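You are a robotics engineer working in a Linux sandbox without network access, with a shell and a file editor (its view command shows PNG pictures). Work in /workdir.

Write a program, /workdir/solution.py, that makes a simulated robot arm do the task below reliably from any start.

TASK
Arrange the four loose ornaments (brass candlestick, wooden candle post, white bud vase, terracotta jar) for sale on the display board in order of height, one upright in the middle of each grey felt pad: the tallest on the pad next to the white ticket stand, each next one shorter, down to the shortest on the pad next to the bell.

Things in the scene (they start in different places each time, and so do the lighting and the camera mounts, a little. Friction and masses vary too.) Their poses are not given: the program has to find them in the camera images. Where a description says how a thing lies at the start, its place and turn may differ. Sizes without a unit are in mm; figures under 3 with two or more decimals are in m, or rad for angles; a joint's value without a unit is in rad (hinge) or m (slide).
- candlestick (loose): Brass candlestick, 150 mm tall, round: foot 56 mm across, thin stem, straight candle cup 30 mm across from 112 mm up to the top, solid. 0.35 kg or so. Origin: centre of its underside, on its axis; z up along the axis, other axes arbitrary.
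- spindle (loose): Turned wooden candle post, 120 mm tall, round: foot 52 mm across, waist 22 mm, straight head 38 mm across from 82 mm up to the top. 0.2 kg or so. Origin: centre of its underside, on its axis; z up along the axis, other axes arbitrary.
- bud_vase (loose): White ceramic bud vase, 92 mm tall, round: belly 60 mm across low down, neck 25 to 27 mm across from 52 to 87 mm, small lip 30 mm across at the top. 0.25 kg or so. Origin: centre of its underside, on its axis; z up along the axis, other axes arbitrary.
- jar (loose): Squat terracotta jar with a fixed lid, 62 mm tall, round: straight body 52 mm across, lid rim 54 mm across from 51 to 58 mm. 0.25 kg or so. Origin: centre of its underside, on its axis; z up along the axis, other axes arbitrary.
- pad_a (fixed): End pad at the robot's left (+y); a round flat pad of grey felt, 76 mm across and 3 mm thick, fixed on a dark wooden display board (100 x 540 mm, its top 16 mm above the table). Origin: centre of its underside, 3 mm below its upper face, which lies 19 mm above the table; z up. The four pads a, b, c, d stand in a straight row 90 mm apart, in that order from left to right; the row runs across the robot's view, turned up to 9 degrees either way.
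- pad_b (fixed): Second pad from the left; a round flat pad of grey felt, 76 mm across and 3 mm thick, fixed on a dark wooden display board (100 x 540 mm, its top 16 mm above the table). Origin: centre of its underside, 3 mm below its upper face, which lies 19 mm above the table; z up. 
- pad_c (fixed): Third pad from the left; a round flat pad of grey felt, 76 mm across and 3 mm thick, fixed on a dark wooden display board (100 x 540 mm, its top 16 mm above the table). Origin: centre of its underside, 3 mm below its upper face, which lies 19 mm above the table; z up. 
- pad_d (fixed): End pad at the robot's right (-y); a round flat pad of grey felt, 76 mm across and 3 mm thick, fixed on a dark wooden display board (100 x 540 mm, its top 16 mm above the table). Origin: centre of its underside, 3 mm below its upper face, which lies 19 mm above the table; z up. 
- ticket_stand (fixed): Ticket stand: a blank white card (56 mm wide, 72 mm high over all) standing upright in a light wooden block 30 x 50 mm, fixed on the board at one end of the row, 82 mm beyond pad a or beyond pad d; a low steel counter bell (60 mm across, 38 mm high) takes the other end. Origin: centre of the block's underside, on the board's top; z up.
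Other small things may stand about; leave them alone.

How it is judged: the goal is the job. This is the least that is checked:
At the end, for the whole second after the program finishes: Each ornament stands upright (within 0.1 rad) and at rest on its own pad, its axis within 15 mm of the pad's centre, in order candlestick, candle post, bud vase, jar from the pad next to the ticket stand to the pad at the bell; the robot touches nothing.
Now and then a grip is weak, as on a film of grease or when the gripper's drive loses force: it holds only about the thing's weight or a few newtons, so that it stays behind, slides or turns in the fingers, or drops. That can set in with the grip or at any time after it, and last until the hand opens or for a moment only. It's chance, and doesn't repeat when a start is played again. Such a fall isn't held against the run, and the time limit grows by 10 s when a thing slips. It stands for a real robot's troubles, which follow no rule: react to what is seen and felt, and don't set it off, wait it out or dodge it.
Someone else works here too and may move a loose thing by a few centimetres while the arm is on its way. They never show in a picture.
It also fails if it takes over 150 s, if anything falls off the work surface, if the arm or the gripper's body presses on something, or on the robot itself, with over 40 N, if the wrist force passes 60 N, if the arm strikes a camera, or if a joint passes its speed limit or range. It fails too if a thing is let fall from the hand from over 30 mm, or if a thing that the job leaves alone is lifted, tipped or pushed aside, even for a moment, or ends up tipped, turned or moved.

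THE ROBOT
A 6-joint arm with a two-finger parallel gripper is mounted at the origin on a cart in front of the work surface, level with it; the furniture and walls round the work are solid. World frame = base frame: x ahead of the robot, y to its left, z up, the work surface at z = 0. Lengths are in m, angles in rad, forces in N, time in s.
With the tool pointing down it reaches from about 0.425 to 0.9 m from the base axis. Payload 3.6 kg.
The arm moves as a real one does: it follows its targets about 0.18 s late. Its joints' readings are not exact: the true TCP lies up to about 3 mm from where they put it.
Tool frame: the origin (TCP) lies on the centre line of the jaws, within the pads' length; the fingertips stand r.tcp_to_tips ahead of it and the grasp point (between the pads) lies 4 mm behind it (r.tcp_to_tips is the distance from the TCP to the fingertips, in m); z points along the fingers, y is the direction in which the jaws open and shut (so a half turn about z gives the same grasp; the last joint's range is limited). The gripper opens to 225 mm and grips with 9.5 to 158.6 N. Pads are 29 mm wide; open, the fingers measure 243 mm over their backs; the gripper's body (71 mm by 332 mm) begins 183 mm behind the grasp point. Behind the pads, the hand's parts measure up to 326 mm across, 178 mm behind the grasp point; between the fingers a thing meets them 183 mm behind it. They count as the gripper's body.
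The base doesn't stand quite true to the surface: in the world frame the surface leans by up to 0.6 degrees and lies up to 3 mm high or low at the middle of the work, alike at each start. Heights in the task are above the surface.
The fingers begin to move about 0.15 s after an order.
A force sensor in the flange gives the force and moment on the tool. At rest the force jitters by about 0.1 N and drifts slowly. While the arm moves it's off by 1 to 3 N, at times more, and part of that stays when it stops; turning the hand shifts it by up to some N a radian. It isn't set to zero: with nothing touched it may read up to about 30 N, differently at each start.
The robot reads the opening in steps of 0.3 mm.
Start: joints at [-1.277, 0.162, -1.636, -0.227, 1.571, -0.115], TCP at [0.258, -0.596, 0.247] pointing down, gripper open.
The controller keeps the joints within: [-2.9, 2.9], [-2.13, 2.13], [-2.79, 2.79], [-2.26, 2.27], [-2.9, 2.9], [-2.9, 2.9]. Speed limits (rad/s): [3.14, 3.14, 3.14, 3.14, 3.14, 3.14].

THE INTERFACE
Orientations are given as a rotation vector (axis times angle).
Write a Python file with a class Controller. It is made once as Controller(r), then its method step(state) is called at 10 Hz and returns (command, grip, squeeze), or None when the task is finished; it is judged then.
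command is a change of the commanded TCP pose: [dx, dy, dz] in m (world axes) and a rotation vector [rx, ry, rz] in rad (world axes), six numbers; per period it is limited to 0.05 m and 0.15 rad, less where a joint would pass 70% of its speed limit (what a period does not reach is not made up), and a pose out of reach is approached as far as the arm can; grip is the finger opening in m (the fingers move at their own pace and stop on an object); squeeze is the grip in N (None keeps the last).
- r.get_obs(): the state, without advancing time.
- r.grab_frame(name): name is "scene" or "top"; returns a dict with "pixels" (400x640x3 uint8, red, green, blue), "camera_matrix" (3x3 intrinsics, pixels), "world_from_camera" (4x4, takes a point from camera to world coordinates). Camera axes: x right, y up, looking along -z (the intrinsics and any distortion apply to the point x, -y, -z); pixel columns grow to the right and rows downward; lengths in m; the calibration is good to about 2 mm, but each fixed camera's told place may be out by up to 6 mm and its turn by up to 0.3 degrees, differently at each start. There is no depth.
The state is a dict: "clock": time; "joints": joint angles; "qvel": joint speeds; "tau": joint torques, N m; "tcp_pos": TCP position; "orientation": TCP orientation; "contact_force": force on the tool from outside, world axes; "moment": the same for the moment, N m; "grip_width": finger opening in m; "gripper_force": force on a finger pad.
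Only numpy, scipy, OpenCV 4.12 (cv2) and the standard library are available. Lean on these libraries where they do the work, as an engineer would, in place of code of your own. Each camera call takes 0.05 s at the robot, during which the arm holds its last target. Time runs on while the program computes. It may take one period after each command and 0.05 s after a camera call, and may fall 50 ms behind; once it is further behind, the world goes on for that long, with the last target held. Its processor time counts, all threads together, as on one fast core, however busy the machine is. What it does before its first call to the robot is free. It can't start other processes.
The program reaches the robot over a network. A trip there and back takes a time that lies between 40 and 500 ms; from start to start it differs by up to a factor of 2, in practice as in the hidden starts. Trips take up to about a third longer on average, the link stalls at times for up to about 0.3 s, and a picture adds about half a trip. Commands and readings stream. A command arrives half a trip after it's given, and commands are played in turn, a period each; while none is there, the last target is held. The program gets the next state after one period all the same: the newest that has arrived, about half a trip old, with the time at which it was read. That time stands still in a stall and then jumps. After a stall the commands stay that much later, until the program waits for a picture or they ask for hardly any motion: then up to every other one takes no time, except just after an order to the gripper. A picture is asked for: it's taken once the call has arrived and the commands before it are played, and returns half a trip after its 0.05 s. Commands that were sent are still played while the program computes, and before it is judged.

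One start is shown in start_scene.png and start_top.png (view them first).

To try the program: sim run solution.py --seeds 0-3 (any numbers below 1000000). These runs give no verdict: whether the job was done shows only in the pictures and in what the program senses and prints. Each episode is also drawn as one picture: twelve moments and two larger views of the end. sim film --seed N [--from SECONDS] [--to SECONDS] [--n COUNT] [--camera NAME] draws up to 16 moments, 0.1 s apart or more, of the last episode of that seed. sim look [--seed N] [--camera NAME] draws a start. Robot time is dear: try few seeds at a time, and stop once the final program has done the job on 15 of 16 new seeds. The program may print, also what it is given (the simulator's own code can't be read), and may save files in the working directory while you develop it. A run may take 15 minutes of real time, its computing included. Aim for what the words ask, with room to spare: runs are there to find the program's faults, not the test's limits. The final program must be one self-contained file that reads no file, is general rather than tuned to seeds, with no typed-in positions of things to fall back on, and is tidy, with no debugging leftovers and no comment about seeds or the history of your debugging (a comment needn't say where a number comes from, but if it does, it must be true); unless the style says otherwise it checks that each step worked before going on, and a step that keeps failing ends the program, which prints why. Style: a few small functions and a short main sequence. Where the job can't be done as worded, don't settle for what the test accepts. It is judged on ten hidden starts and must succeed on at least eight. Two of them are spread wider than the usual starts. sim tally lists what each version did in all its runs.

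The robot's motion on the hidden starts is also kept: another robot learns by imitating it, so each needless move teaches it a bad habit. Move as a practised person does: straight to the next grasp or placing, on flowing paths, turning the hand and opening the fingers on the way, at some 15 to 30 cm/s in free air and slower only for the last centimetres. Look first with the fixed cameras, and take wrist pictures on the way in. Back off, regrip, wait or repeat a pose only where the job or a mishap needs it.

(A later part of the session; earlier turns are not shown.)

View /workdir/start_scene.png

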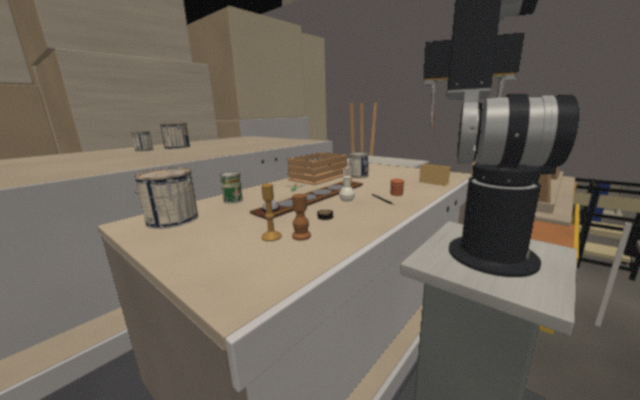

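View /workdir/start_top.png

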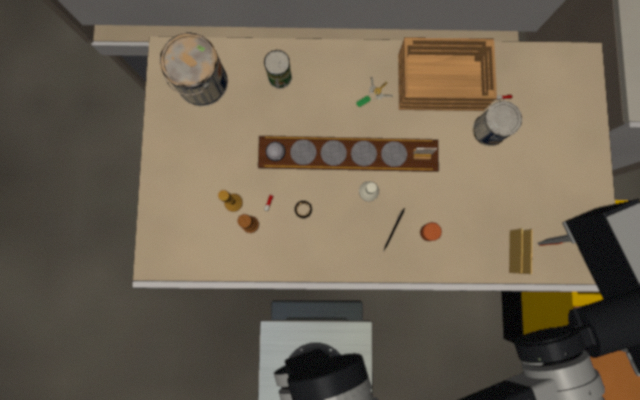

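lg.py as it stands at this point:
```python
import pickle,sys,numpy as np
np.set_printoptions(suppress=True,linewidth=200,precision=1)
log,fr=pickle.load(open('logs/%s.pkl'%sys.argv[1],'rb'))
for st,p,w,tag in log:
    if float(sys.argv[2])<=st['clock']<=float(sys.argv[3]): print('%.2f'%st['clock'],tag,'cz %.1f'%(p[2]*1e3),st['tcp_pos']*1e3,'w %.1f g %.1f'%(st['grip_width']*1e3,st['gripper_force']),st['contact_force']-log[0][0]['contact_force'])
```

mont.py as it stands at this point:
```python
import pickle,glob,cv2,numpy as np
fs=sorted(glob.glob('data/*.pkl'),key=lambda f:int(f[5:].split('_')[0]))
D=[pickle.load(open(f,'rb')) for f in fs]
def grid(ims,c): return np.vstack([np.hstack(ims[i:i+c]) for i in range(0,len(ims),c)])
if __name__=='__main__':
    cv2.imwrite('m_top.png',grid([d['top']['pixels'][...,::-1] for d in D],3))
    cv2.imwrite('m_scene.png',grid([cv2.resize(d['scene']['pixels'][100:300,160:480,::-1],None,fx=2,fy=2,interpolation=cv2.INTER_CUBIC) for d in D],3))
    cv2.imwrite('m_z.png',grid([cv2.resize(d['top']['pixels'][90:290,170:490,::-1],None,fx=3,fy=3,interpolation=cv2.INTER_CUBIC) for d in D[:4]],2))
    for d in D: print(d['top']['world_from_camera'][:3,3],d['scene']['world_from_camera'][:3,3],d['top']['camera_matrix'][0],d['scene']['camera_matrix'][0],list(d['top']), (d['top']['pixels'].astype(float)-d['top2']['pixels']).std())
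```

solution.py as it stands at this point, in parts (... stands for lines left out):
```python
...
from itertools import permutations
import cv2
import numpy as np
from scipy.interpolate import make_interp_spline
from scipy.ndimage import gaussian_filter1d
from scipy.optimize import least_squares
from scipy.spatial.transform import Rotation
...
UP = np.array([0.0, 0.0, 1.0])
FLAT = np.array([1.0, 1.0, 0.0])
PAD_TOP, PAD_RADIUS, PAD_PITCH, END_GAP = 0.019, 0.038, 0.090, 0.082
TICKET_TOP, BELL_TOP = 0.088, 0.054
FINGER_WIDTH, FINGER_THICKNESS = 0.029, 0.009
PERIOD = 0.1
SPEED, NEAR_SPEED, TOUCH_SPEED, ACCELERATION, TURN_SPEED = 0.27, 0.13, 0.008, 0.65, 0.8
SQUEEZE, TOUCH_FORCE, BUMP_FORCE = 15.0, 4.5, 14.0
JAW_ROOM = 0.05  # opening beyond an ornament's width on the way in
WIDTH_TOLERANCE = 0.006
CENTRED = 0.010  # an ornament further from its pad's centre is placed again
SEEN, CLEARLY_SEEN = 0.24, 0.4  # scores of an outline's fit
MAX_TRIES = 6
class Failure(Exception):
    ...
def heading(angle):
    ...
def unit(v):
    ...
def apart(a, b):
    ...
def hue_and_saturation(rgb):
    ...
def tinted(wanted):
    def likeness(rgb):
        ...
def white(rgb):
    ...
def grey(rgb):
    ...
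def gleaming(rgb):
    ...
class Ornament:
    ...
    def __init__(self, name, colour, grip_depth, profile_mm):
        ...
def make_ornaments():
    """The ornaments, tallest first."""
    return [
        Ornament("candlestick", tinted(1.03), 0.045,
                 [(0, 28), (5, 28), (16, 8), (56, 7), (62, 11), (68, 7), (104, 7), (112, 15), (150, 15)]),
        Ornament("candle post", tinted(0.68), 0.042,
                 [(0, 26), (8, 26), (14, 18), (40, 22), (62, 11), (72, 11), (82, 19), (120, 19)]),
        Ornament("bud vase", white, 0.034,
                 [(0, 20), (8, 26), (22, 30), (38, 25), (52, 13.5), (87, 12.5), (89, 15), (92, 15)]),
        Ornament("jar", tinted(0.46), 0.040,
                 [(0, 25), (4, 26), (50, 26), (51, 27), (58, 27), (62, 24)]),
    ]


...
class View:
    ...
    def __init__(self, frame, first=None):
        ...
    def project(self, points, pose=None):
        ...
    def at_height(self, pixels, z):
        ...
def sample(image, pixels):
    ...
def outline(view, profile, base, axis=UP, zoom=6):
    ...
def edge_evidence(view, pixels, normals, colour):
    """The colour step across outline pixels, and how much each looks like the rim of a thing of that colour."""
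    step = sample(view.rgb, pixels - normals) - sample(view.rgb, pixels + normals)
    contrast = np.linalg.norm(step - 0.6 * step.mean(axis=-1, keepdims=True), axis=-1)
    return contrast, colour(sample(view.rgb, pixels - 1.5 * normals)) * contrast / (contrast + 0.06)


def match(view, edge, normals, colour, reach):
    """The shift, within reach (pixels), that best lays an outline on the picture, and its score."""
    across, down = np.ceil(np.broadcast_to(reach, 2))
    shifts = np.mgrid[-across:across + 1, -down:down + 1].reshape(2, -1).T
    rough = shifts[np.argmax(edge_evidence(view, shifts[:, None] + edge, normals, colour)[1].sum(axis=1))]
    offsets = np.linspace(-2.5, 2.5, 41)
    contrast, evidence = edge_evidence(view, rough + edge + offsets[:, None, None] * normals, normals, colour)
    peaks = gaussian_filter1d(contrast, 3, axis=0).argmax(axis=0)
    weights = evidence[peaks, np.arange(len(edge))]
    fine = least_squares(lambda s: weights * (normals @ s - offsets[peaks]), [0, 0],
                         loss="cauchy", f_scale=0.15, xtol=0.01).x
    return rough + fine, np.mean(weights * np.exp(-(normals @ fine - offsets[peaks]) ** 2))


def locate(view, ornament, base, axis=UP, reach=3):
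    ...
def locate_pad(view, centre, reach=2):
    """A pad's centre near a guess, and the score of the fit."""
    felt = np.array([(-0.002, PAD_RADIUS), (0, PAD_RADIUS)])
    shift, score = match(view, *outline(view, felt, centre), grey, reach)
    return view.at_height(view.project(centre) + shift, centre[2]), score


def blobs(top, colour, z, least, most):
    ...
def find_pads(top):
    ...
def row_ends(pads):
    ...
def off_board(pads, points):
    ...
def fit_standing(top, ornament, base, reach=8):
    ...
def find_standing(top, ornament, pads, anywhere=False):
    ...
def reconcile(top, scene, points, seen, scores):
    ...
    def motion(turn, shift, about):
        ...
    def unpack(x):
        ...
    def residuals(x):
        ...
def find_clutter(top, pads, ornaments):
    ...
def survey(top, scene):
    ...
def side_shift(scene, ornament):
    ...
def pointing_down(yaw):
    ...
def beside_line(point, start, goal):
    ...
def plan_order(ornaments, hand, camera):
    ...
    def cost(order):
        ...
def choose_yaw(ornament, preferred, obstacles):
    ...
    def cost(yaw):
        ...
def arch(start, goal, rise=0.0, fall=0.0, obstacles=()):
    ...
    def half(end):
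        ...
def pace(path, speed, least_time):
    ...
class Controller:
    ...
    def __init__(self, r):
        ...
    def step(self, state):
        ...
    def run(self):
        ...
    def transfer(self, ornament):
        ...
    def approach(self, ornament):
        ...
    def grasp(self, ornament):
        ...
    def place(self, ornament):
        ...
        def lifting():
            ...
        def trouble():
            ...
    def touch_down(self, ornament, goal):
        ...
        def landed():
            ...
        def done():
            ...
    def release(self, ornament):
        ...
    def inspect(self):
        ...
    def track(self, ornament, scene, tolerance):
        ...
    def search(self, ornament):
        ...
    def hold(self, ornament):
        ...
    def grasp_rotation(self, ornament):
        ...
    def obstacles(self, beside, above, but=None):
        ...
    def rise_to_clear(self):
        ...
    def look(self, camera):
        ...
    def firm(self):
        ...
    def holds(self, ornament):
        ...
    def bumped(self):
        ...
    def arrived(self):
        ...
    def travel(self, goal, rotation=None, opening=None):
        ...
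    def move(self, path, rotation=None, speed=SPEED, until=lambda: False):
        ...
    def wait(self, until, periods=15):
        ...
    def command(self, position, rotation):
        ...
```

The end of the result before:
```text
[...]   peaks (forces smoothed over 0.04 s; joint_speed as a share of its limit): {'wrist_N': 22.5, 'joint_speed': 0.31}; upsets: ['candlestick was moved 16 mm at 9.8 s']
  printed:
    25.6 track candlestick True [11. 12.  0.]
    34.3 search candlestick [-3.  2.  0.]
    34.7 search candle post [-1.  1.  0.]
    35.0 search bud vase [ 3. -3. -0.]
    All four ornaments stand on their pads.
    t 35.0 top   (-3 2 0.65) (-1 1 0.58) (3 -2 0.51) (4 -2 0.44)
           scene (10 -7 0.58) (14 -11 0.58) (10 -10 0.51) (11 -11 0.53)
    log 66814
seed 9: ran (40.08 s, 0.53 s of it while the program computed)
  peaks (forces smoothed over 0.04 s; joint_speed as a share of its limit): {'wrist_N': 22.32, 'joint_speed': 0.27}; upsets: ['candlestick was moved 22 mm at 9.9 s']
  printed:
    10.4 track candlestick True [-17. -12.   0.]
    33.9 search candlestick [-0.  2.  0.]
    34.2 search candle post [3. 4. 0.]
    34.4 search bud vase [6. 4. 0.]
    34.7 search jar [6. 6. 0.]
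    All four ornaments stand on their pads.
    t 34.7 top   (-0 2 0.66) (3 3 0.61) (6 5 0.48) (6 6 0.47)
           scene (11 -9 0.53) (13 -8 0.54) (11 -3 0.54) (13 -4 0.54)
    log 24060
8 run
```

```bash
cd /workdir; ls -t pics | head -1; python3 -c "
import cv2,numpy as np,glob,os
fs=sorted(sorted(glob.glob('pics/*'),key=os.path.getmtime)[-8:])
I=[cv2.resize(cv2.imread(f)[790:890,170:430],None,fx=3.7,fy=3.7,interpolation=2) for f in fs]
cv2.imwrite('z.png',np.vstack([np.hstack(I[i:i+2]) for i in range(0,8,2)]))"
cat > t4.py <<'E'
import pickle,sys
from solution import *
ims=[]
for k in sys.argv[1:]:
    log,fr=pickle.load(open('logs/%s.pkl'%k,'rb')); top,sc=View(fr[0][1]),View(fr[1][1]); pads,O,cl=survey(top,sc)
    t2,s2=View(fr[-2][1],top),View(fr[-1][1],sc); B=[fit_standing(t2,o,o.pad)[0] for o in O];row=[]
    for v in (top,t2,sc,s2):
        W,H,Z=(136,50,7) if v in(top,t2) else (68,44,14)
        u0=np.round(v.project(pads.mean(0)+.04*UP)-[W/2,H/2]).astype(int)
        im=cv2.resize(np.clip(v.rgb*v.table,0,255).astype('u1')[u0[1]:u0[1]+H,u0[0]:u0[0]+W,::-1],None,fx=Z,fy=Z,interpolation=cv2.INTER_CUBIC)
        E=[outline(v,np.array([(-.0001,.038),(0,.038)]),p)[0] for p in pads] if v in(top,sc) else [outline(v,o.profile,b)[0] for o,b in zip(O,B)]
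        for q in (np.vstack(E)-u0+.5)*Z: cv2.circle(im,tuple(q.astype(int)),1,(0,255,0))
        row.append(im)
    ims+=[np.hstack(row[:2]),np.hstack(row[2:])]
cv2.imwrite('z2.png',np.vstack(ims))
E
python3 t4.py 66814 31045
```

View /workdir/z.png

View /workdir/z2.png

```text
film_29_9.png
```

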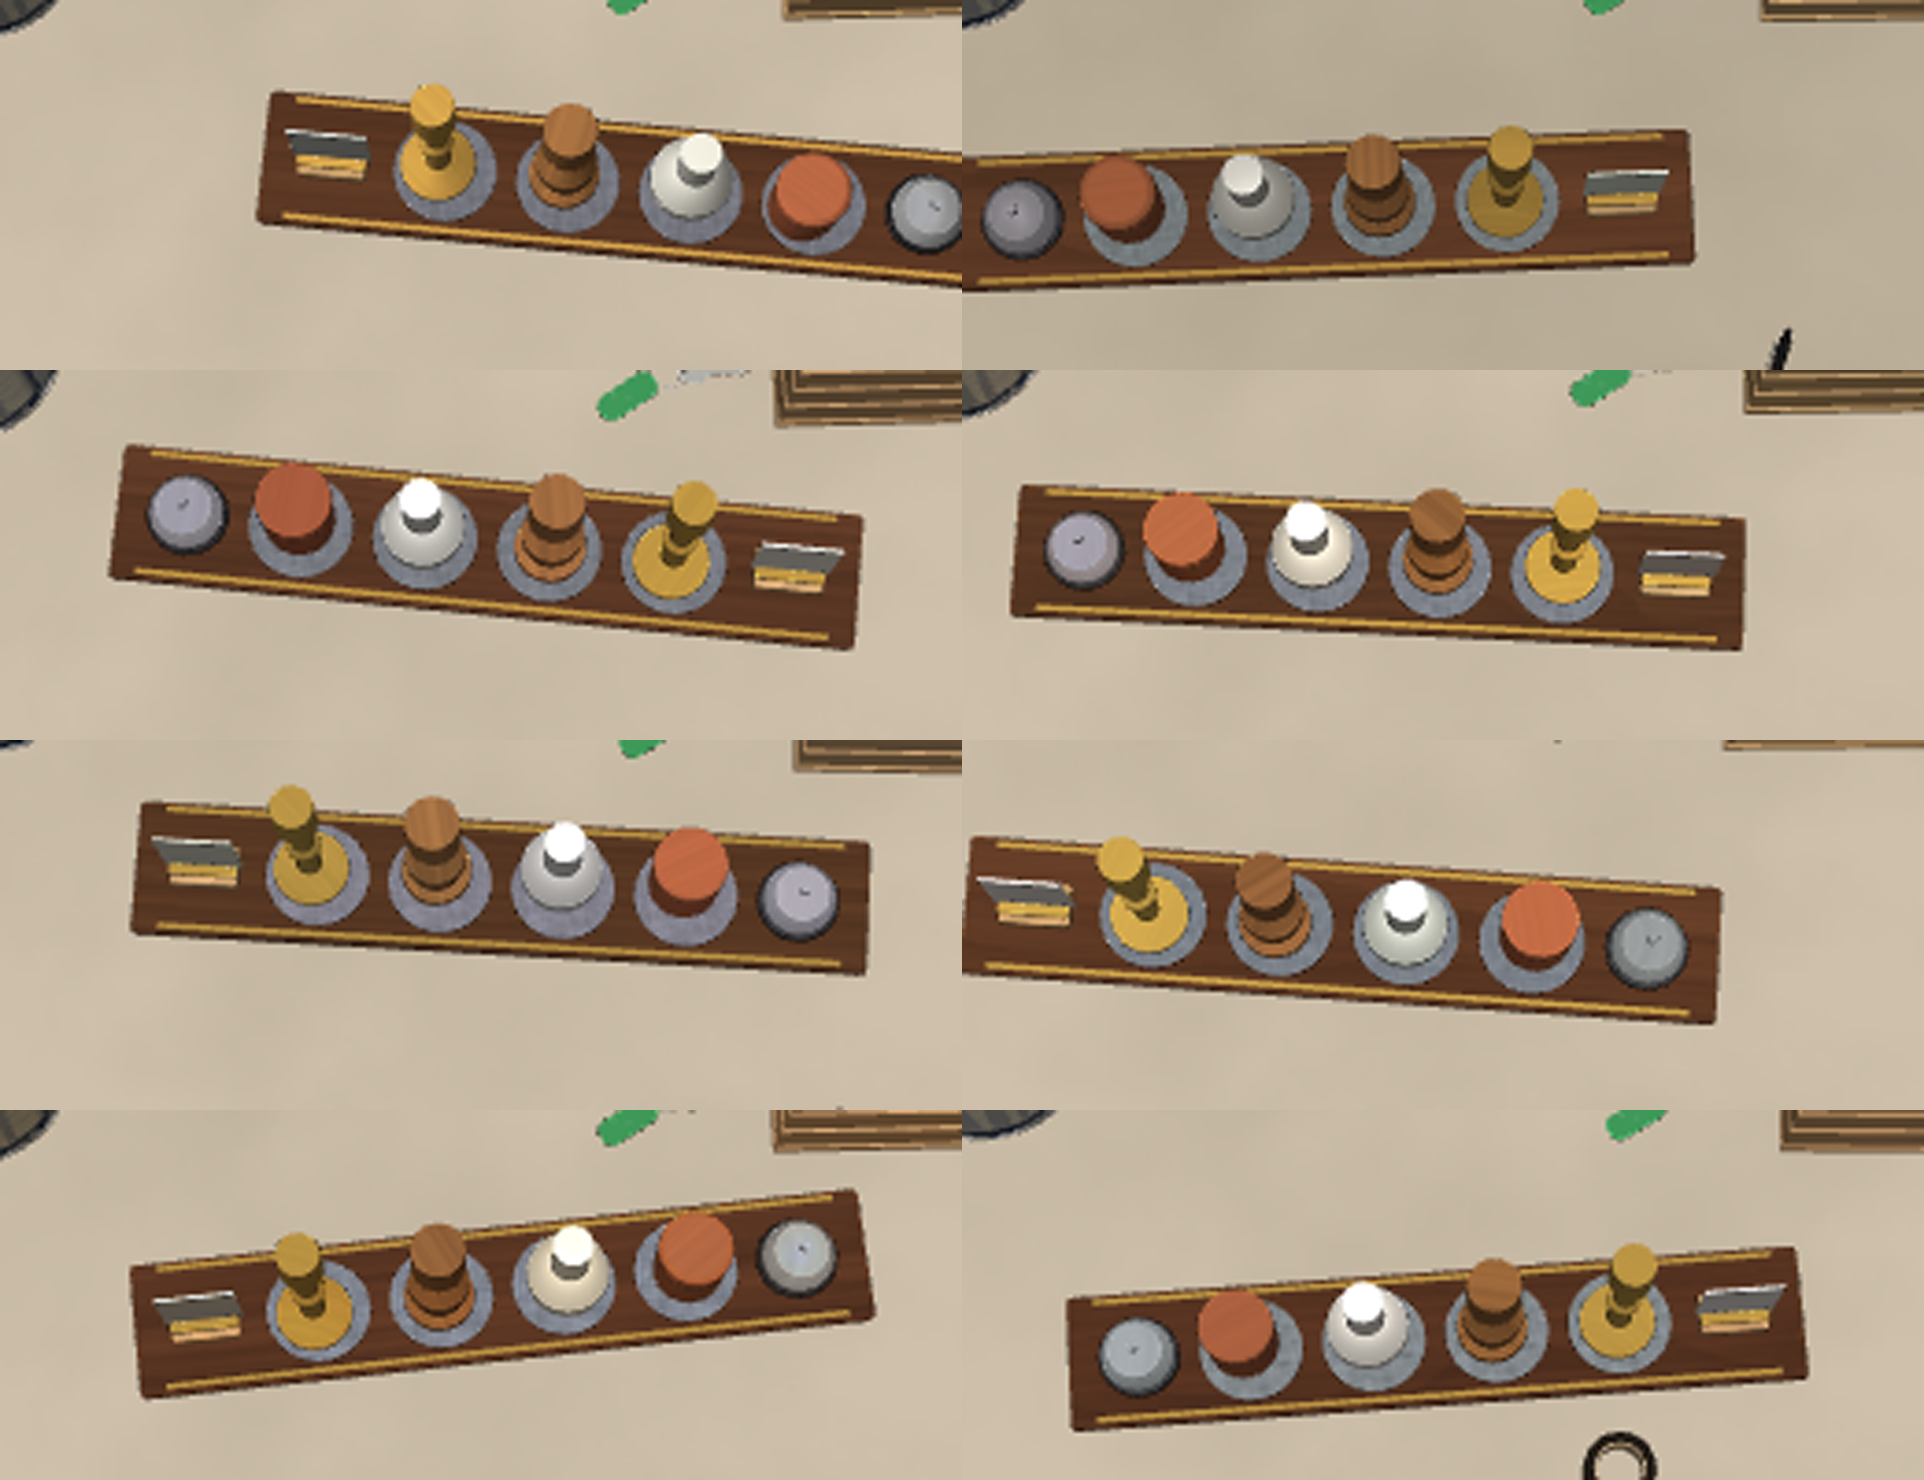

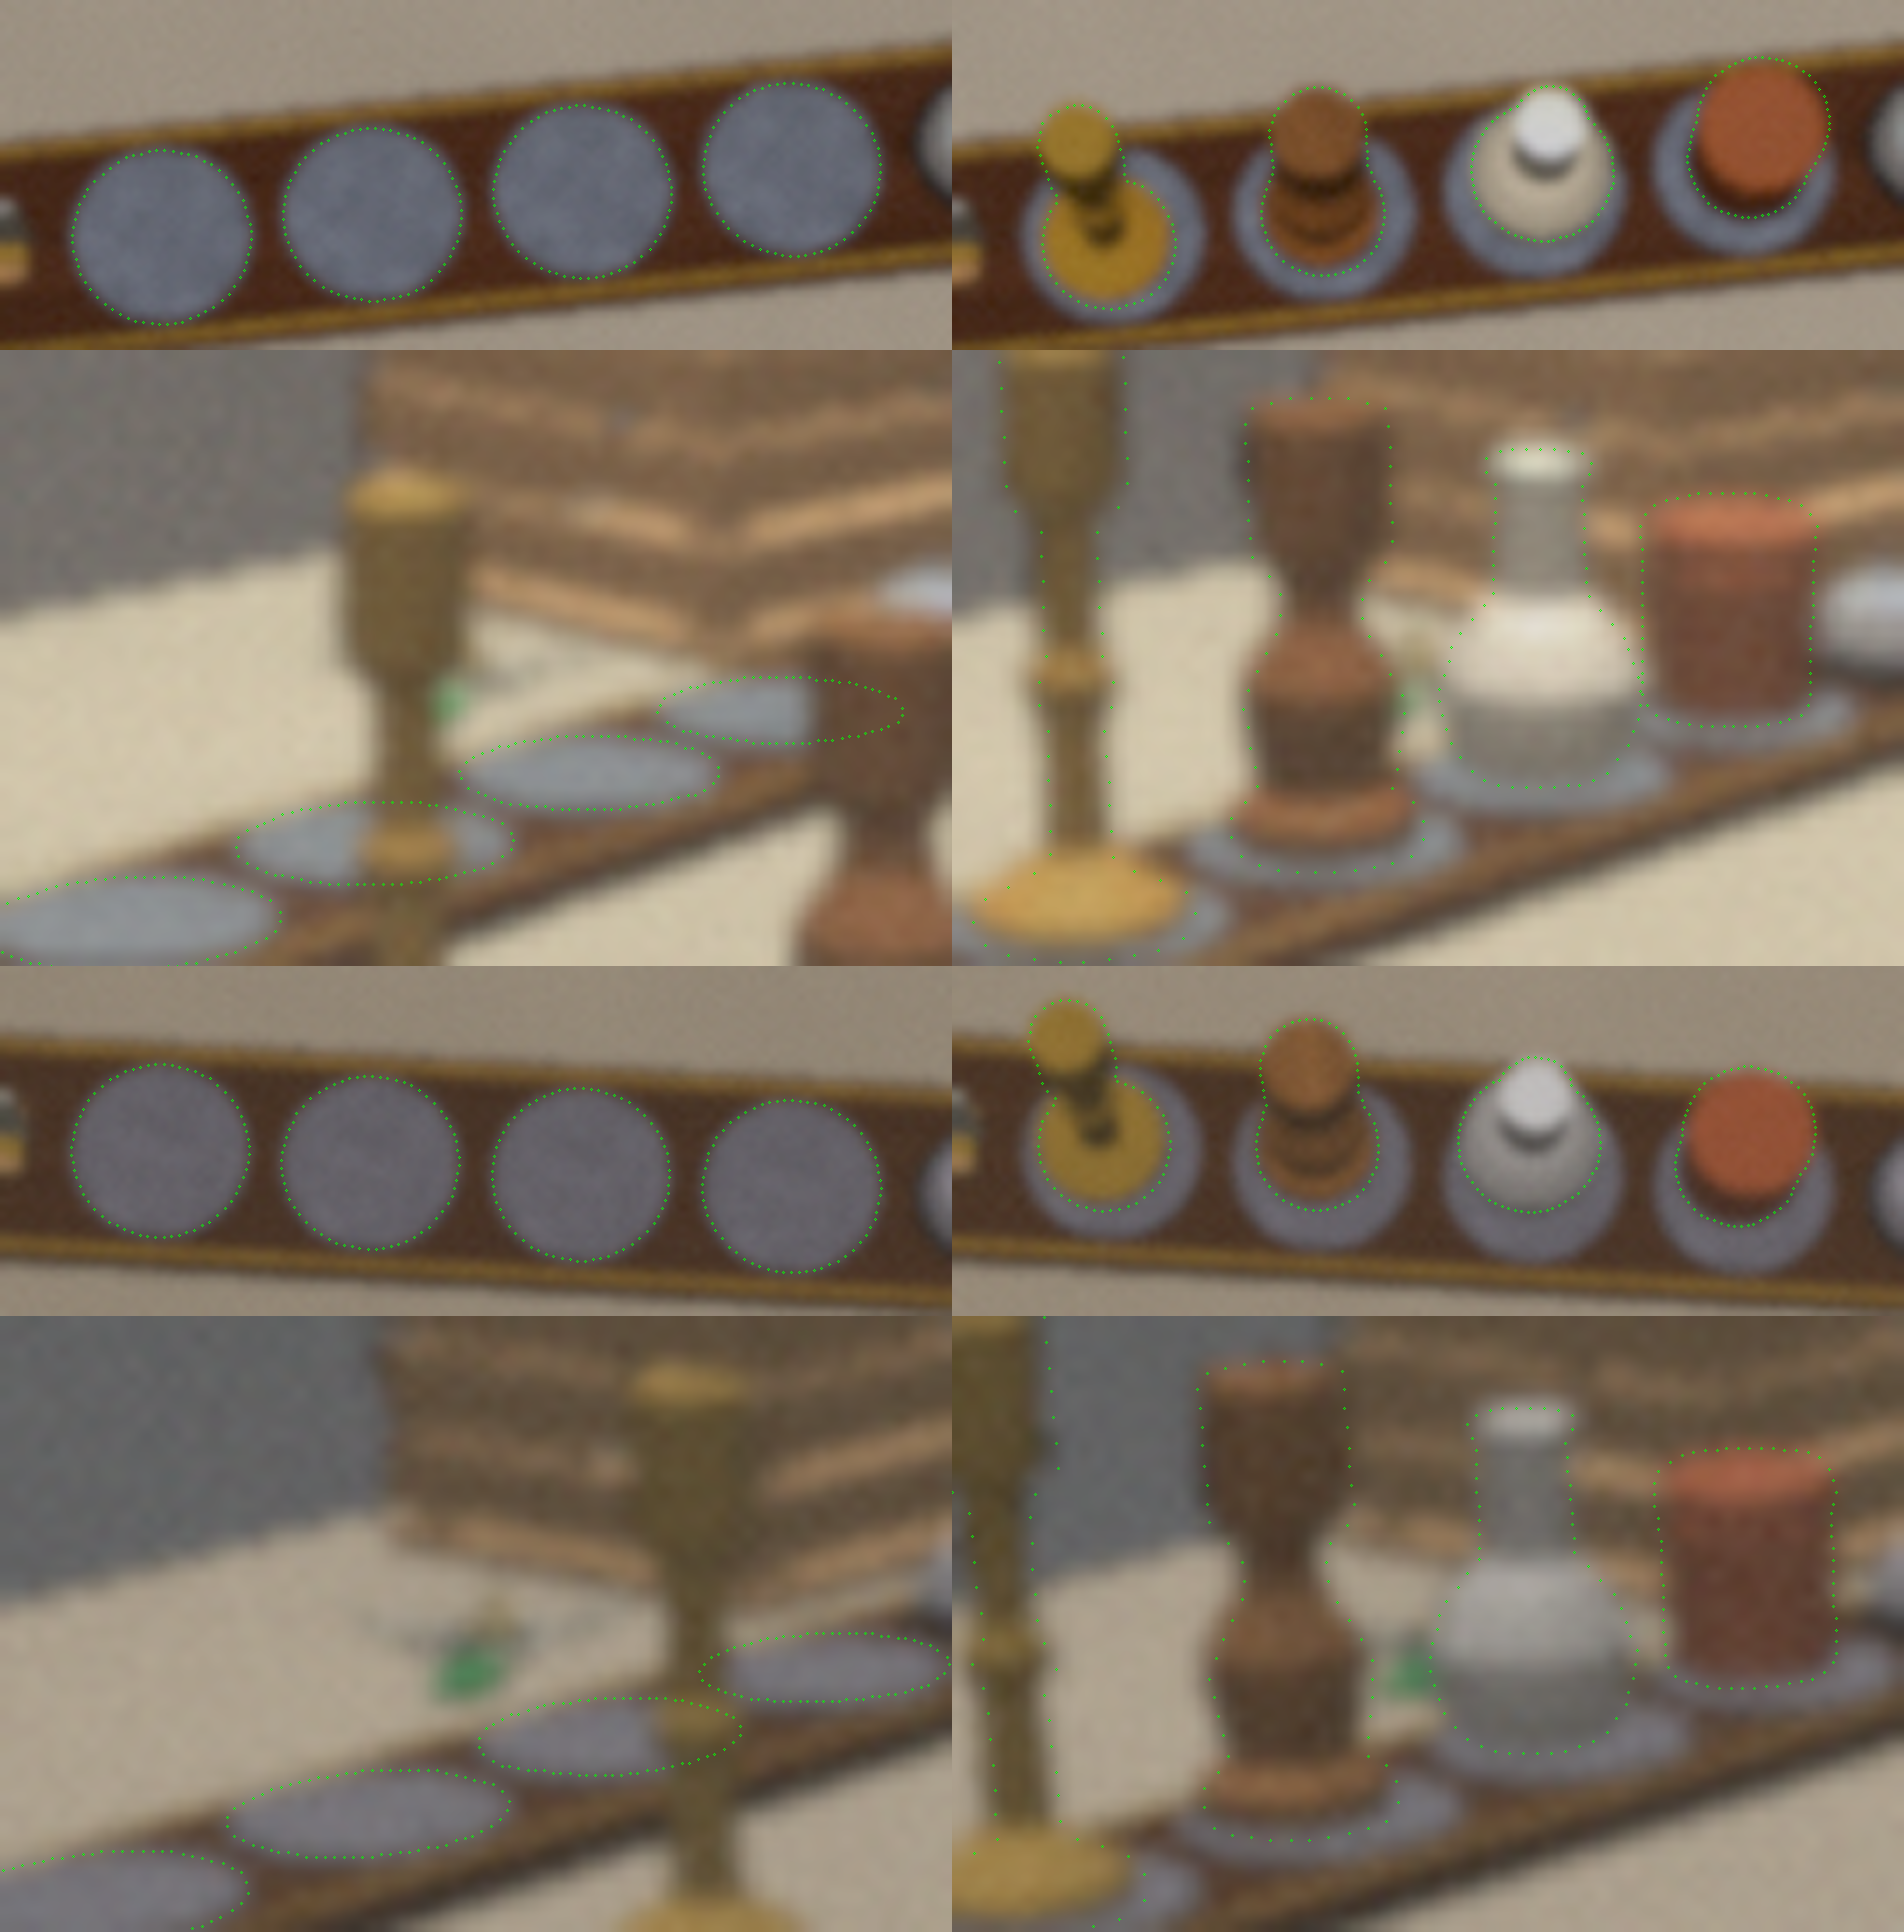

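```bash
cd /workdir; cat > t5.py <<'E'
import pickle,sys
from solution import *
np.set_printoptions(suppress=True,linewidth=200,precision=1)
for k in sys.argv[1:]:
    log,fr=pickle.load(open('logs/%s.pkl'%k,'rb')); out=[]
    for i in range(1,len(log)):
        a,b=log[i-1][0],log[i][0]
        if a['gripper_force']<1<=b['gripper_force']: out.append('| w%.0f pick %s'%(log[i+1][0]['grip_width']*1e3,(a['tcp_pos']-log[i-1][1])*1e3))
        if log[i-1][2]==0<log[i][2]: out.append('touch %s rel %s'%((log[i-2][0]['tcp_pos']-log[i][1])[:2]*1e3,(log[i+2][0]['tcp_pos']-log[i][1])[:2]*1e3))
    print(k,*out)
E
python3 t5.py 39852 72063 66788 67634 31045 24559 66814 24060; python3 lg.py 67634 25 28.5
cat > prof.py <<'E'
from mont import *
from solution import *
np.set_printoptions(suppress=True,linewidth=200,precision=1)
A=[[] for _ in range(4)]
for d in D:
    top,sc=View(d['top']),View(d['scene']); pads,O,_=survey(top,sc)
    for i,o in enumerate(O):
        b,s=locate(sc,o,o.base)
        if s>.45: A[i].append((apart(b,sc.pose[:3,3]),sc,b))
rows=[]
for o,a in zip(O,A):
    for _,v,b in sorted(a,key=lambda x:x[0])[:2]:
        e,n=outline(v,o.profile,b); u0=np.round(e.mean(0)-[17,33]).astype(int)
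        im=cv2.resize(np.clip(v.rgb*170,0,255).astype('u1')[u0[1]:u0[1]+66,u0[0]:u0[0]+34,::-1],None,fx=14,fy=14,interpolation=cv2.INTER_CUBIC)
        for q in (e-u0+.5)*14: cv2.circle(im,tuple(q.astype(int)),2,(255,0,0),-1)
        rows.append(im)
cv2.imwrite('z.png',np.vstack([np.hstack(rows[:4]),np.hstack(rows[4:])]))
E
python3 prof.py
```

View /workdir/z.png

```text
39852 | w37 pick [ 0.2 -0.2  0.7] touch [ 0.5 -0.6] rel [ 2.2 -1.2] | w30 pick [ 0.6 -0.2  1.2] touch [ 0.2 -0.4] rel [ 2.9 -0.7] | w26 pick [ 0.1 -0.5  0.7] touch [ 0.2 -0.3] rel [ 1.7 -0.9] | w52 pick [ 0.1 -0.9  0.9] touch [ 0.2 -0.2] rel [ 1.6 -1.2] | w51 pick [ 0.2 -0.6  0.8] touch [ 0.1 -0.5] rel [ 1.7 -1.4]
72063 | w38 pick [ 0.2 -0.4  0.8] touch [ 0.4 -0.1] rel [ 2.3 -0.7] | w52 pick [ 0.2 -0.5  0.7] touch [ 0.5 -0.9] rel [ 1.9 -0.1] | w26 pick [ 0.3 -0.4  0.8] touch [ 0.2 -0.4] rel [ 1.9 -0.3] | w29 pick [0.1 0.2 0.9] touch [ 0.4 -0.3] rel [ 1.9 -1. ]
66788 | w37 pick [ 0.2 -0.3  0.7] touch [ 0.5 -0.6] rel [ 1.8 -1.4] | w29 pick [ 0.2 -0.4  0.8] touch [ 0.5 -0.3] rel [ 1.9 -0.9] | w26 pick [ 0.3 -0.2  0.7] touch [ 0.6 -0.5] rel [ 2.  -0.5] | w52 pick [ 0.1 -0.5  0.7] touch [ 0.5 -1.4] rel [ 2.1 -0.6]
67634 | w52 pick [ 0.3 -0.   0.8] touch [ 0.7 -0.4] rel [ 2.5 -0. ] | w26 pick [ 0.3 -0.3  0.9] touch [ 0.6 -0.3] rel [ 2.3 -0.4] | w29 pick [ 0.2 -0.3  0.8] touch [ 0.5 -0.6] rel [ 2.  -1.2] | w37 pick [ 0.2 -0.3  0.7] touch [-11.2  -7.6] rel [-5.4 -5.7] | w37 pick [ 0.  -0.5  0.7] touch [ 0.3 -1.6] rel [ 2.  -0.8]
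31045 | w29 pick [ 0.2 -0.3  0.7] touch [ 0.5 -0.4] rel [ 2.1 -0.4] | w52 pick [ 0.1 -0.4  0.6] touch [ 0.2 -0.3] rel [ 1.8 -1.2] | w37 pick [ 0.4 -0.3  1. ] touch [ 0.5 -0.6] rel [ 2.  -0.4] | w26 pick [ 0.2 -0.3  0.6] touch [ 0.3 -0.6] rel [ 1.9 -1. ]
24559 | w29 pick [ 0.2 -0.3  0.7] touch [ 0.5 -0.5] rel [ 2.  -0.2] | w37 pick [ 0.1 -0.3  0.6] touch [ 0.6 -0.1] rel [2.6 0. ] | w52 pick [ 0.2 -0.2  0.7] touch [ 0.  -0.6] rel [ 1.6 -1.2] | w26 pick [ 0.2 -0.3  0.7] touch [ 0.1 -0. ] rel [ 1.4 -0.3]
66814 | w52 pick [ 0.4 -0.1  0.8] touch [ 0.5 -0.4] rel [ 2.3 -1.2] | w37 pick [ 0.2 -0.5  0.8] touch [ 0.4 -0.4] rel [ 2.3 -0.6] | w26 pick [ 0.2 -0.3  0.7] touch [ 0.1 -0.5] rel [ 1.8 -0.9] | w29 pick [ 0.4 -0.3  0.9] touch [ 0.3 -0.3] rel [ 2.2 -0.4]
24060 | w52 pick [ 0.2 -0.2  0.7] touch [ 0.2 -0. ] rel [ 2.3 -0.1] | w30 pick [ 0.2 -0.2  0.9] touch [ 0.6 -0.4] rel [ 2.1 -0.9] | w26 pick [ 0.2 -0.4  0.7] touch [ 0.9 -0.5] rel [ 2.6 -0.2] | w38 pick [ 0.3 -0.3  1. ] touch [ 0.4 -0.6] rel [ 2.2 -1. ]
25.07 run/transfer/grasp/move cz 123.3 [ 401.4 -321.   150.6] w 88.1 g 0.0 [-0.4 -0.7  0.5]
25.18 run/transfer/grasp/move cz 110.7 [ 401.4 -321.   147.9] w 88.1 g 0.0 [-0.2 -1.5  1.6]
25.27 run/transfer/grasp/move cz 98.2 [ 401.4 -321.   141.8] w 88.1 g 0.0 [-1.  -1.4  2.1]
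25.38 run/transfer/grasp/move cz 89.0 [ 401.3 -320.9  132. ] w 88.1 g 0.0 [-1.  -0.9  1.2]
25.48 run/transfer/grasp/move cz 86.0 [ 401.2 -320.8  120.3] w 88.1 g 0.0 [-0.6 -1.1  1.1]
25.57 run/transfer/grasp/wait cz 86.0 [ 401.1 -320.7  108.1] w 88.1 g 0.0 [-0.4 -0.3  0.2]
25.68 run/transfer/grasp/wait cz 86.0 [ 400.9 -320.5   97.5] w 88.1 g 0.0 [ 0.8 -0.3 -0.7]
25.77 run/transfer/grasp/wait cz 86.0 [ 400.8 -320.4   90.7] w 88.1 g 0.0 [-1.2 -1.5  0.3]
25.88 run/transfer/grasp/wait cz 86.0 [ 400.9 -320.5   87.9] w 85.9 g 0.0 [-0.7 -0.6  0.4]
25.98 run/transfer/grasp/wait cz 86.0 [ 401.  -320.7   87.1] w 74.5 g 0.0 [-0.8 -0.9  0.6]
26.07 run/transfer/grasp/wait cz 86.0 [ 401.  -320.7   86.8] w 61.2 g 0.0 [-1.  -0.4  0.8]
26.18 run/transfer/grasp/wait cz 86.0 [ 401.  -320.7   86.7] w 47.6 g 0.0 [-0.8 -0.7  0.9]
26.27 run/transfer/place/move cz 90.7 [ 401.2 -320.6   86.7] w 37.4 g 15.0 [-1.2 -0.4  0.6]
26.38 run/transfer/place/move cz 98.6 [ 401.1 -320.6   86.7] w 37.4 g 15.0 [-1.2 -1.1  1.5]
26.48 run/transfer/place/move cz 113.9 [ 401.1 -320.6   86.7] w 37.4 g 15.0 [-1.5 -1.3  0.8]
26.57 run/transfer/place/move cz 135.5 [ 400.4 -319.8   86.3] w 37.4 g 15.0 [ 1.  -1.8  1.3]
26.68 run/transfer/place/move cz 161.5 [ 397.9 -317.2   88.8] w 37.4 g 15.0 [-1.8  0.  -4.5]
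26.77 run/transfer/place/move cz 187.4 [ 398.4 -317.7   99.9] w 37.4 g 15.0 [-1.5 -1.  -3.5]
26.88 run/transfer/place/move cz 212.5 [ 398.9 -318.2  116.6] w 37.1 g 15.0 [-1.  -0.5 -2.5]
26.98 run/transfer/place/release/wait cz 212.5 [ 399.6 -318.9  138.5] w 19.1 g 0.0 [-0.2 -0.8 -0.7]
27.07 run/transfer/place/release/wait cz 212.5 [ 400.9 -318.6  163. ] w 2.5 g 0.0 [-0.1 -3.3  0.2]
27.18 run/transfer/place/release/wait cz 212.5 [ 404.2 -315.8  187.2] w 0.6 g 0.0 [ 0.  -0.4  5.2]
27.27 run/transfer/place/release/wait cz 212.5 [ 406.4 -313.6  201.3] w 2.8 g 0.0 [-0.9 -0.1  2.5]
27.38 run/transfer/place/release/wait cz 212.5 [ 407.  -311.8  206.6] w 14.1 g 0.0 [-1.3 -0.7 -0.1]
27.48 run/transfer/place/release/wait cz 212.5 [ 407.9 -311.   209.3] w 27.1 g 0.0 [-0.6 -0.9  0.1]
27.57 run/transfer/place/search/search/travel cz 215.9 [ 408.7 -310.6  210.9] w 40.7 g 0.0 [-1.  -1.3  0.1]
27.89 run/transfer/place/search/search/travel cz 223.3 [ 409.7 -310.2  212.7] w 67.9 g 0.0 [-1.1 -0.7 -0.2]
27.99 run/transfer/place/search/search/travel cz 230.7 [ 409.8 -310.2  213. ] w 67.9 g 0.0 [-1.  -1.2 -0.5]
28.09 run/transfer/place/search/search/travel cz 236.4 [ 409.9 -309.6  214.8] w 67.9 g 0.0 [-1.7 -1.8 -0.8]
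28.19 run/transfer/place/search/search/travel cz 240.3 [ 411.  -306.5  219.5] w 67.9 g 0.0 [-2.1 -2.  -0. ]
28.29 run/transfer/place/search/search/travel cz 242.7 [ 414.  -298.1  226.1] w 67.9 g 0.0 [-1.4 -3.1 -0.2]
28.39 run/transfer/place/search/search/travel cz 244.0 [ 419.3 -283.   232.5] w 67.9 g 0.0 [-0.7 -3.   0.3]
28.49 run/transfer/place/search/search/travel cz 244.8 [ 426.3 -262.3  237.6] w 67.9 g 0.0 [-2.3 -0.6 -0.3]
```

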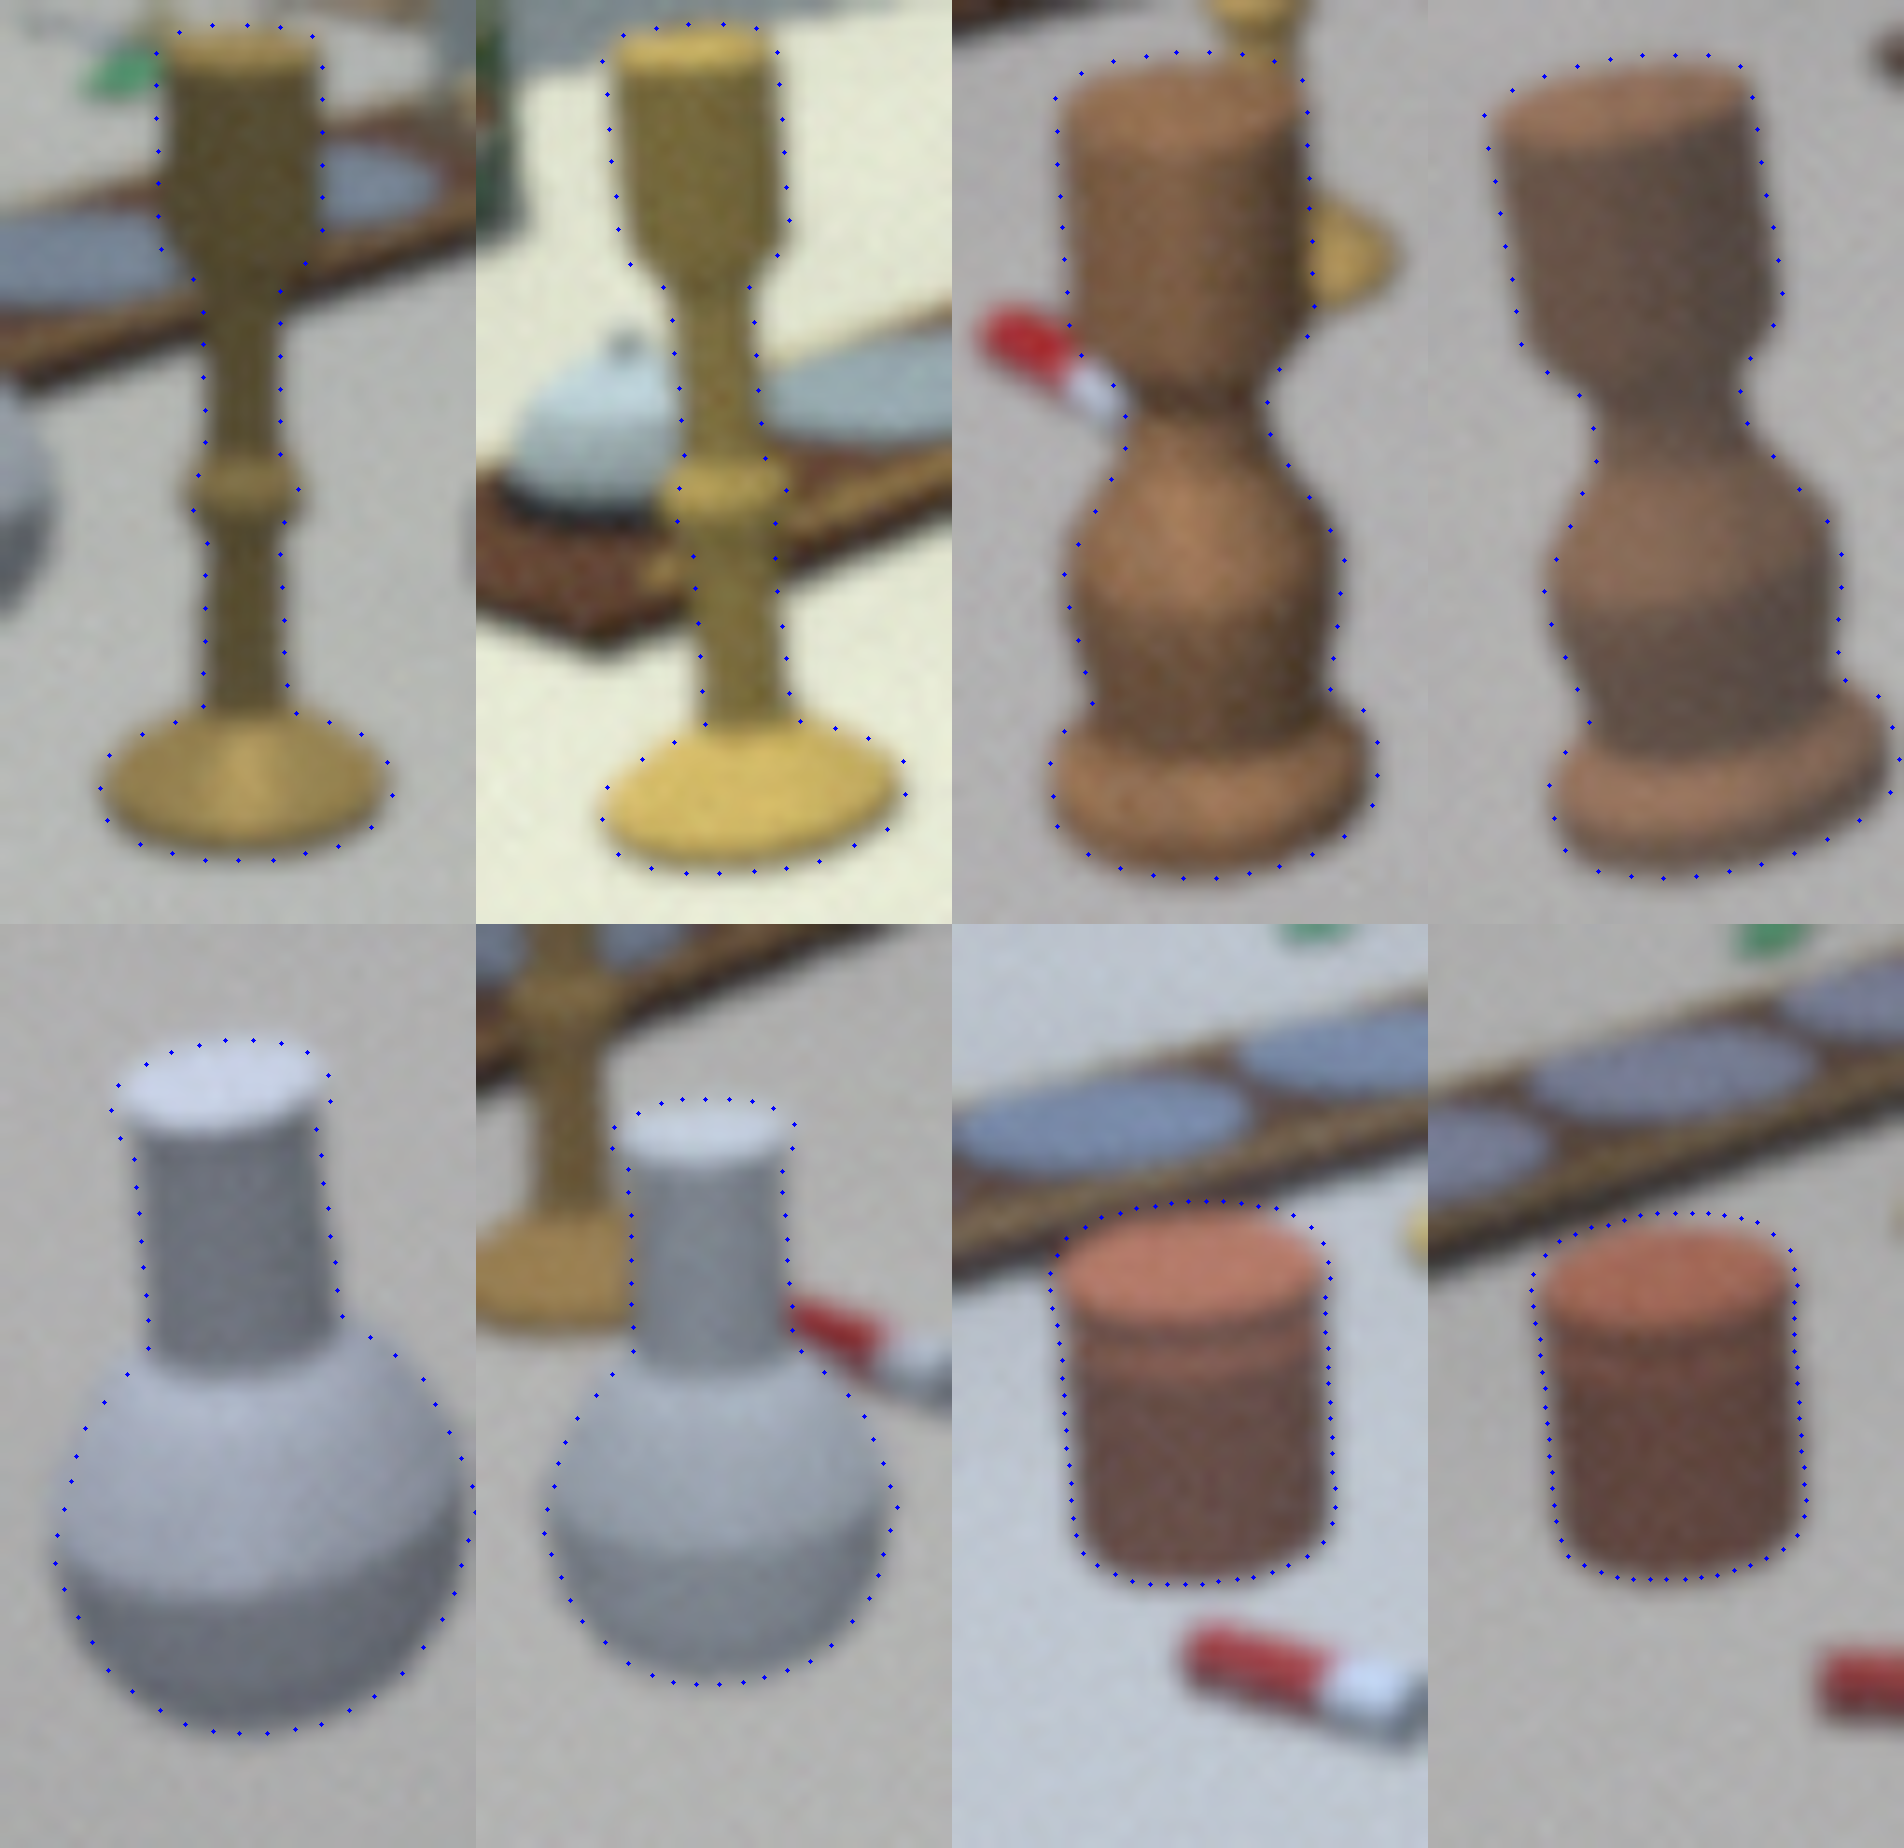

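```bash
cd /workdir; cat > t6.py <<'E'
import pickle,sys,numpy as np
np.set_printoptions(suppress=True,linewidth=200,precision=1)
L=[pickle.load(open('logs/%s.pkl'%k,'rb'))[1] for k in '39852 72063 66788 67634 31045 24559 66814 24060'.split()]
src=open('solution.py').read()
def dil(s): return s.replace('''    fine = least_squares(lambda s: weights * (normals @ s - offsets[peaks]), [0, 0],
                         loss="cauchy", f_scale=0.15, xtol=0.01).x
    return rough + fine, np.mean(weights * np.exp(-(normals @ fine - offsets[peaks]) ** 2))''','''
    def miss(x):  # x is the shift, and a swelling of the outline that allows for blur
        return normals @ x[:2] + x[2] - offsets[peaks]

    fine = least_squares(lambda x: np.r_[weights * miss(x), 0.5 * x[2]], np.zeros(3),
                         loss="cauchy", f_scale=0.25, xtol=0.01).x
    return rough + fine[:2], np.mean(weights * np.exp(-(miss(fine) - fine[2]) ** 2))''')
def prof(s): return s.replace("(62, 24)","(62, 25.5)").replace("[(0, 28), (5, 28), (16, 8), (56, 7), (62, 11)","[(0, 27), (5, 28), (17, 8), (56, 7), (62, 12)").replace("[(0, 26), (8, 26), (14, 18), (40, 22), (62, 11)","[(0, 25), (8, 26), (15, 18), (41, 22), (50, 19), (63, 11)").replace("(0, 25), (4, 26)","(0, 24), (4, 26)")
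def felt(t): return lambda s:s.replace("(-0.002, PAD_R","(%g, PAD_R"%t)
def gam(s): return s.replace("sample(view.rgb, pixels - normals) - sample(view.rgb, pixels + normals)","(sample(view.rgb, pixels - normals)**2 - sample(view.rgb, pixels + normals)**2)*.7")
for name,fs in dict(base=[],dil=[dil],dp=[dil,prof],dpf=[dil,prof,felt(-.003)],dpfg=[dil,prof,felt(-.003),gam]).items():
    s=src
    for f in fs: s=f(s)
    if name=='dpf': open('dpf.py','w').write(s)
    g={};exec(s,g);A=[];B=[];C=[];S=[]
    for fr in L:
        top,sc=g['View'](fr[0][1]),g['View'](fr[1][1]); pads,O,_=g['survey'](top,sc)
        t2,s2=g['View'](fr[-2][1],top),g['View'](fr[-1][1],sc)
        T=[g['fit_standing'](t2,o,o.pad) for o in O];S.append([t[1]*100 for t in T])
        A.append([(g['locate'](s2,o,o.pad,reach=(24,10))[0]-t[0])[:2]*1e3 for o,t in zip(O,T)]);B.append([o.side_bias[:2]*1e3 for o in O]);C.append([(t[0]-o.pad)[:2]*1e3 for o,t in zip(O,T)])
    print(name,np.min(S,0))
    for n,X in (('scene-top pad',A),('table bias   ',B),('top-pad      ',C)): print('  ',n,*np.mean(X,0),'sd',*np.std(X,0))
E
python3 t6.py
```

```text
base [58.4 54.7 47.7 35.4]
   scene-top pad [11.2 -8.5] [10.9 -8.9] [ 3.8 -4.6] [ 5.7 -7.7] sd [1.5 1.6] [2.7 2.2] [5.  4.7] [1.5 1.8]
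   table bias    [ 2.4 -1.7] [ 0.5 -1.2] [-1.3  1.6] [ 2.2 -3.9] sd [1.1 1.4] [1.4 1.5] [2.  2.4] [3.  2.4]
   top-pad       [-0.4  2.1] [1.5 1.6] [4.5 1.5] [4.6 3.2] sd [2.3 1.4] [2.1 1.3] [2. 2.] [2.8 4.1]
dil [61.8 55.5 47.  35.6]
   scene-top pad [11.6 -9.4] [10.1 -8.3] [ 2.8 -3. ] [ 2.2 -3.6] sd [0.9 1.9] [2. 2.] [11.1  9.4] [2.  1.9]
   table bias    [ 3.  -2.6] [ 0.3 -0.3] [-0.9  1.2] [ 0.2 -0. ] sd [1.7 1.6] [1.1 1.3] [1.4 2.1] [2.  1.6]
   top-pad       [-0.2  2.3] [1.7 1.8] [3.5 1.5] [4.2 2.5] sd [2.3 1.5] [2.3 1.2] [1.9 2. ] [2.9 3.5]
dp [65.  58.8 47.1 41.1]
   scene-top pad [11.1 -8.9] [ 8.3 -6.9] [ 3.4 -3.7] [ 1.9 -2.9] sd [1.1 2. ] [1.6 1.8] [11.4  9.7] [2.  2.2]
   table bias    [ 2.9 -2.5] [-0.1 -0. ] [-0.7  0.9] [-0.4  0.6] sd [1.8 1.7] [0.8 0.9] [1.7 1.9] [1.7 1.6]
   top-pad       [-0.1  2.3] [1.6 1.8] [3.6 1.5] [3.5 2.5] sd [2.3 1.5] [2.3 1.2] [1.9 2. ] [2.8 3.6]
dpf [65.2 58.2 47.7 41.2]
   scene-top pad [10.2 -8.1] [ 7.5 -6.1] [ 2.3 -2.7] [ 1.1 -2. ] sd [1.4 2.1] [2.2 2.4] [11.1  9.4] [2.1 2.3]
   table bias    [ 2.4 -2. ] [-0.1  0.1] [-0.8  1.1] [-0.7  1. ] sd [1.6 1.5] [1.  1.2] [1.5 2.1] [1.8 1.8]
   top-pad       [-0.1  2.3] [1.6 1.8] [3.5 1.5] [3.4 2.5] sd [2.3 1.4] [2.3 1.2] [1.8 1.9] [2.8 3.6]
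dpfg [69.9 62.  44.3 47.1]
   scene-top pad [10.9 -9.7] [ 7.  -6.2] [ 1.3 -1.3] [0.8 0.5] sd [2.4 2.9] [3.6 3.5] [12.  10.3] [2.4 3.1]
   table bias    [ 1.6 -1.6] [-0.2  0.3] [-2.  3.] [-1.   1.5] sd [1.4 1.3] [1.1 1.4] [2.4 3.2] [2.1 2.5]
   top-pad       [0.6 2.2] [2.1 1.7] [3.1 1.4] [1.2 2.2] sd [2.3 1.5] [2.3 1.2] [2.  1.6] [3.4 3.7]
```

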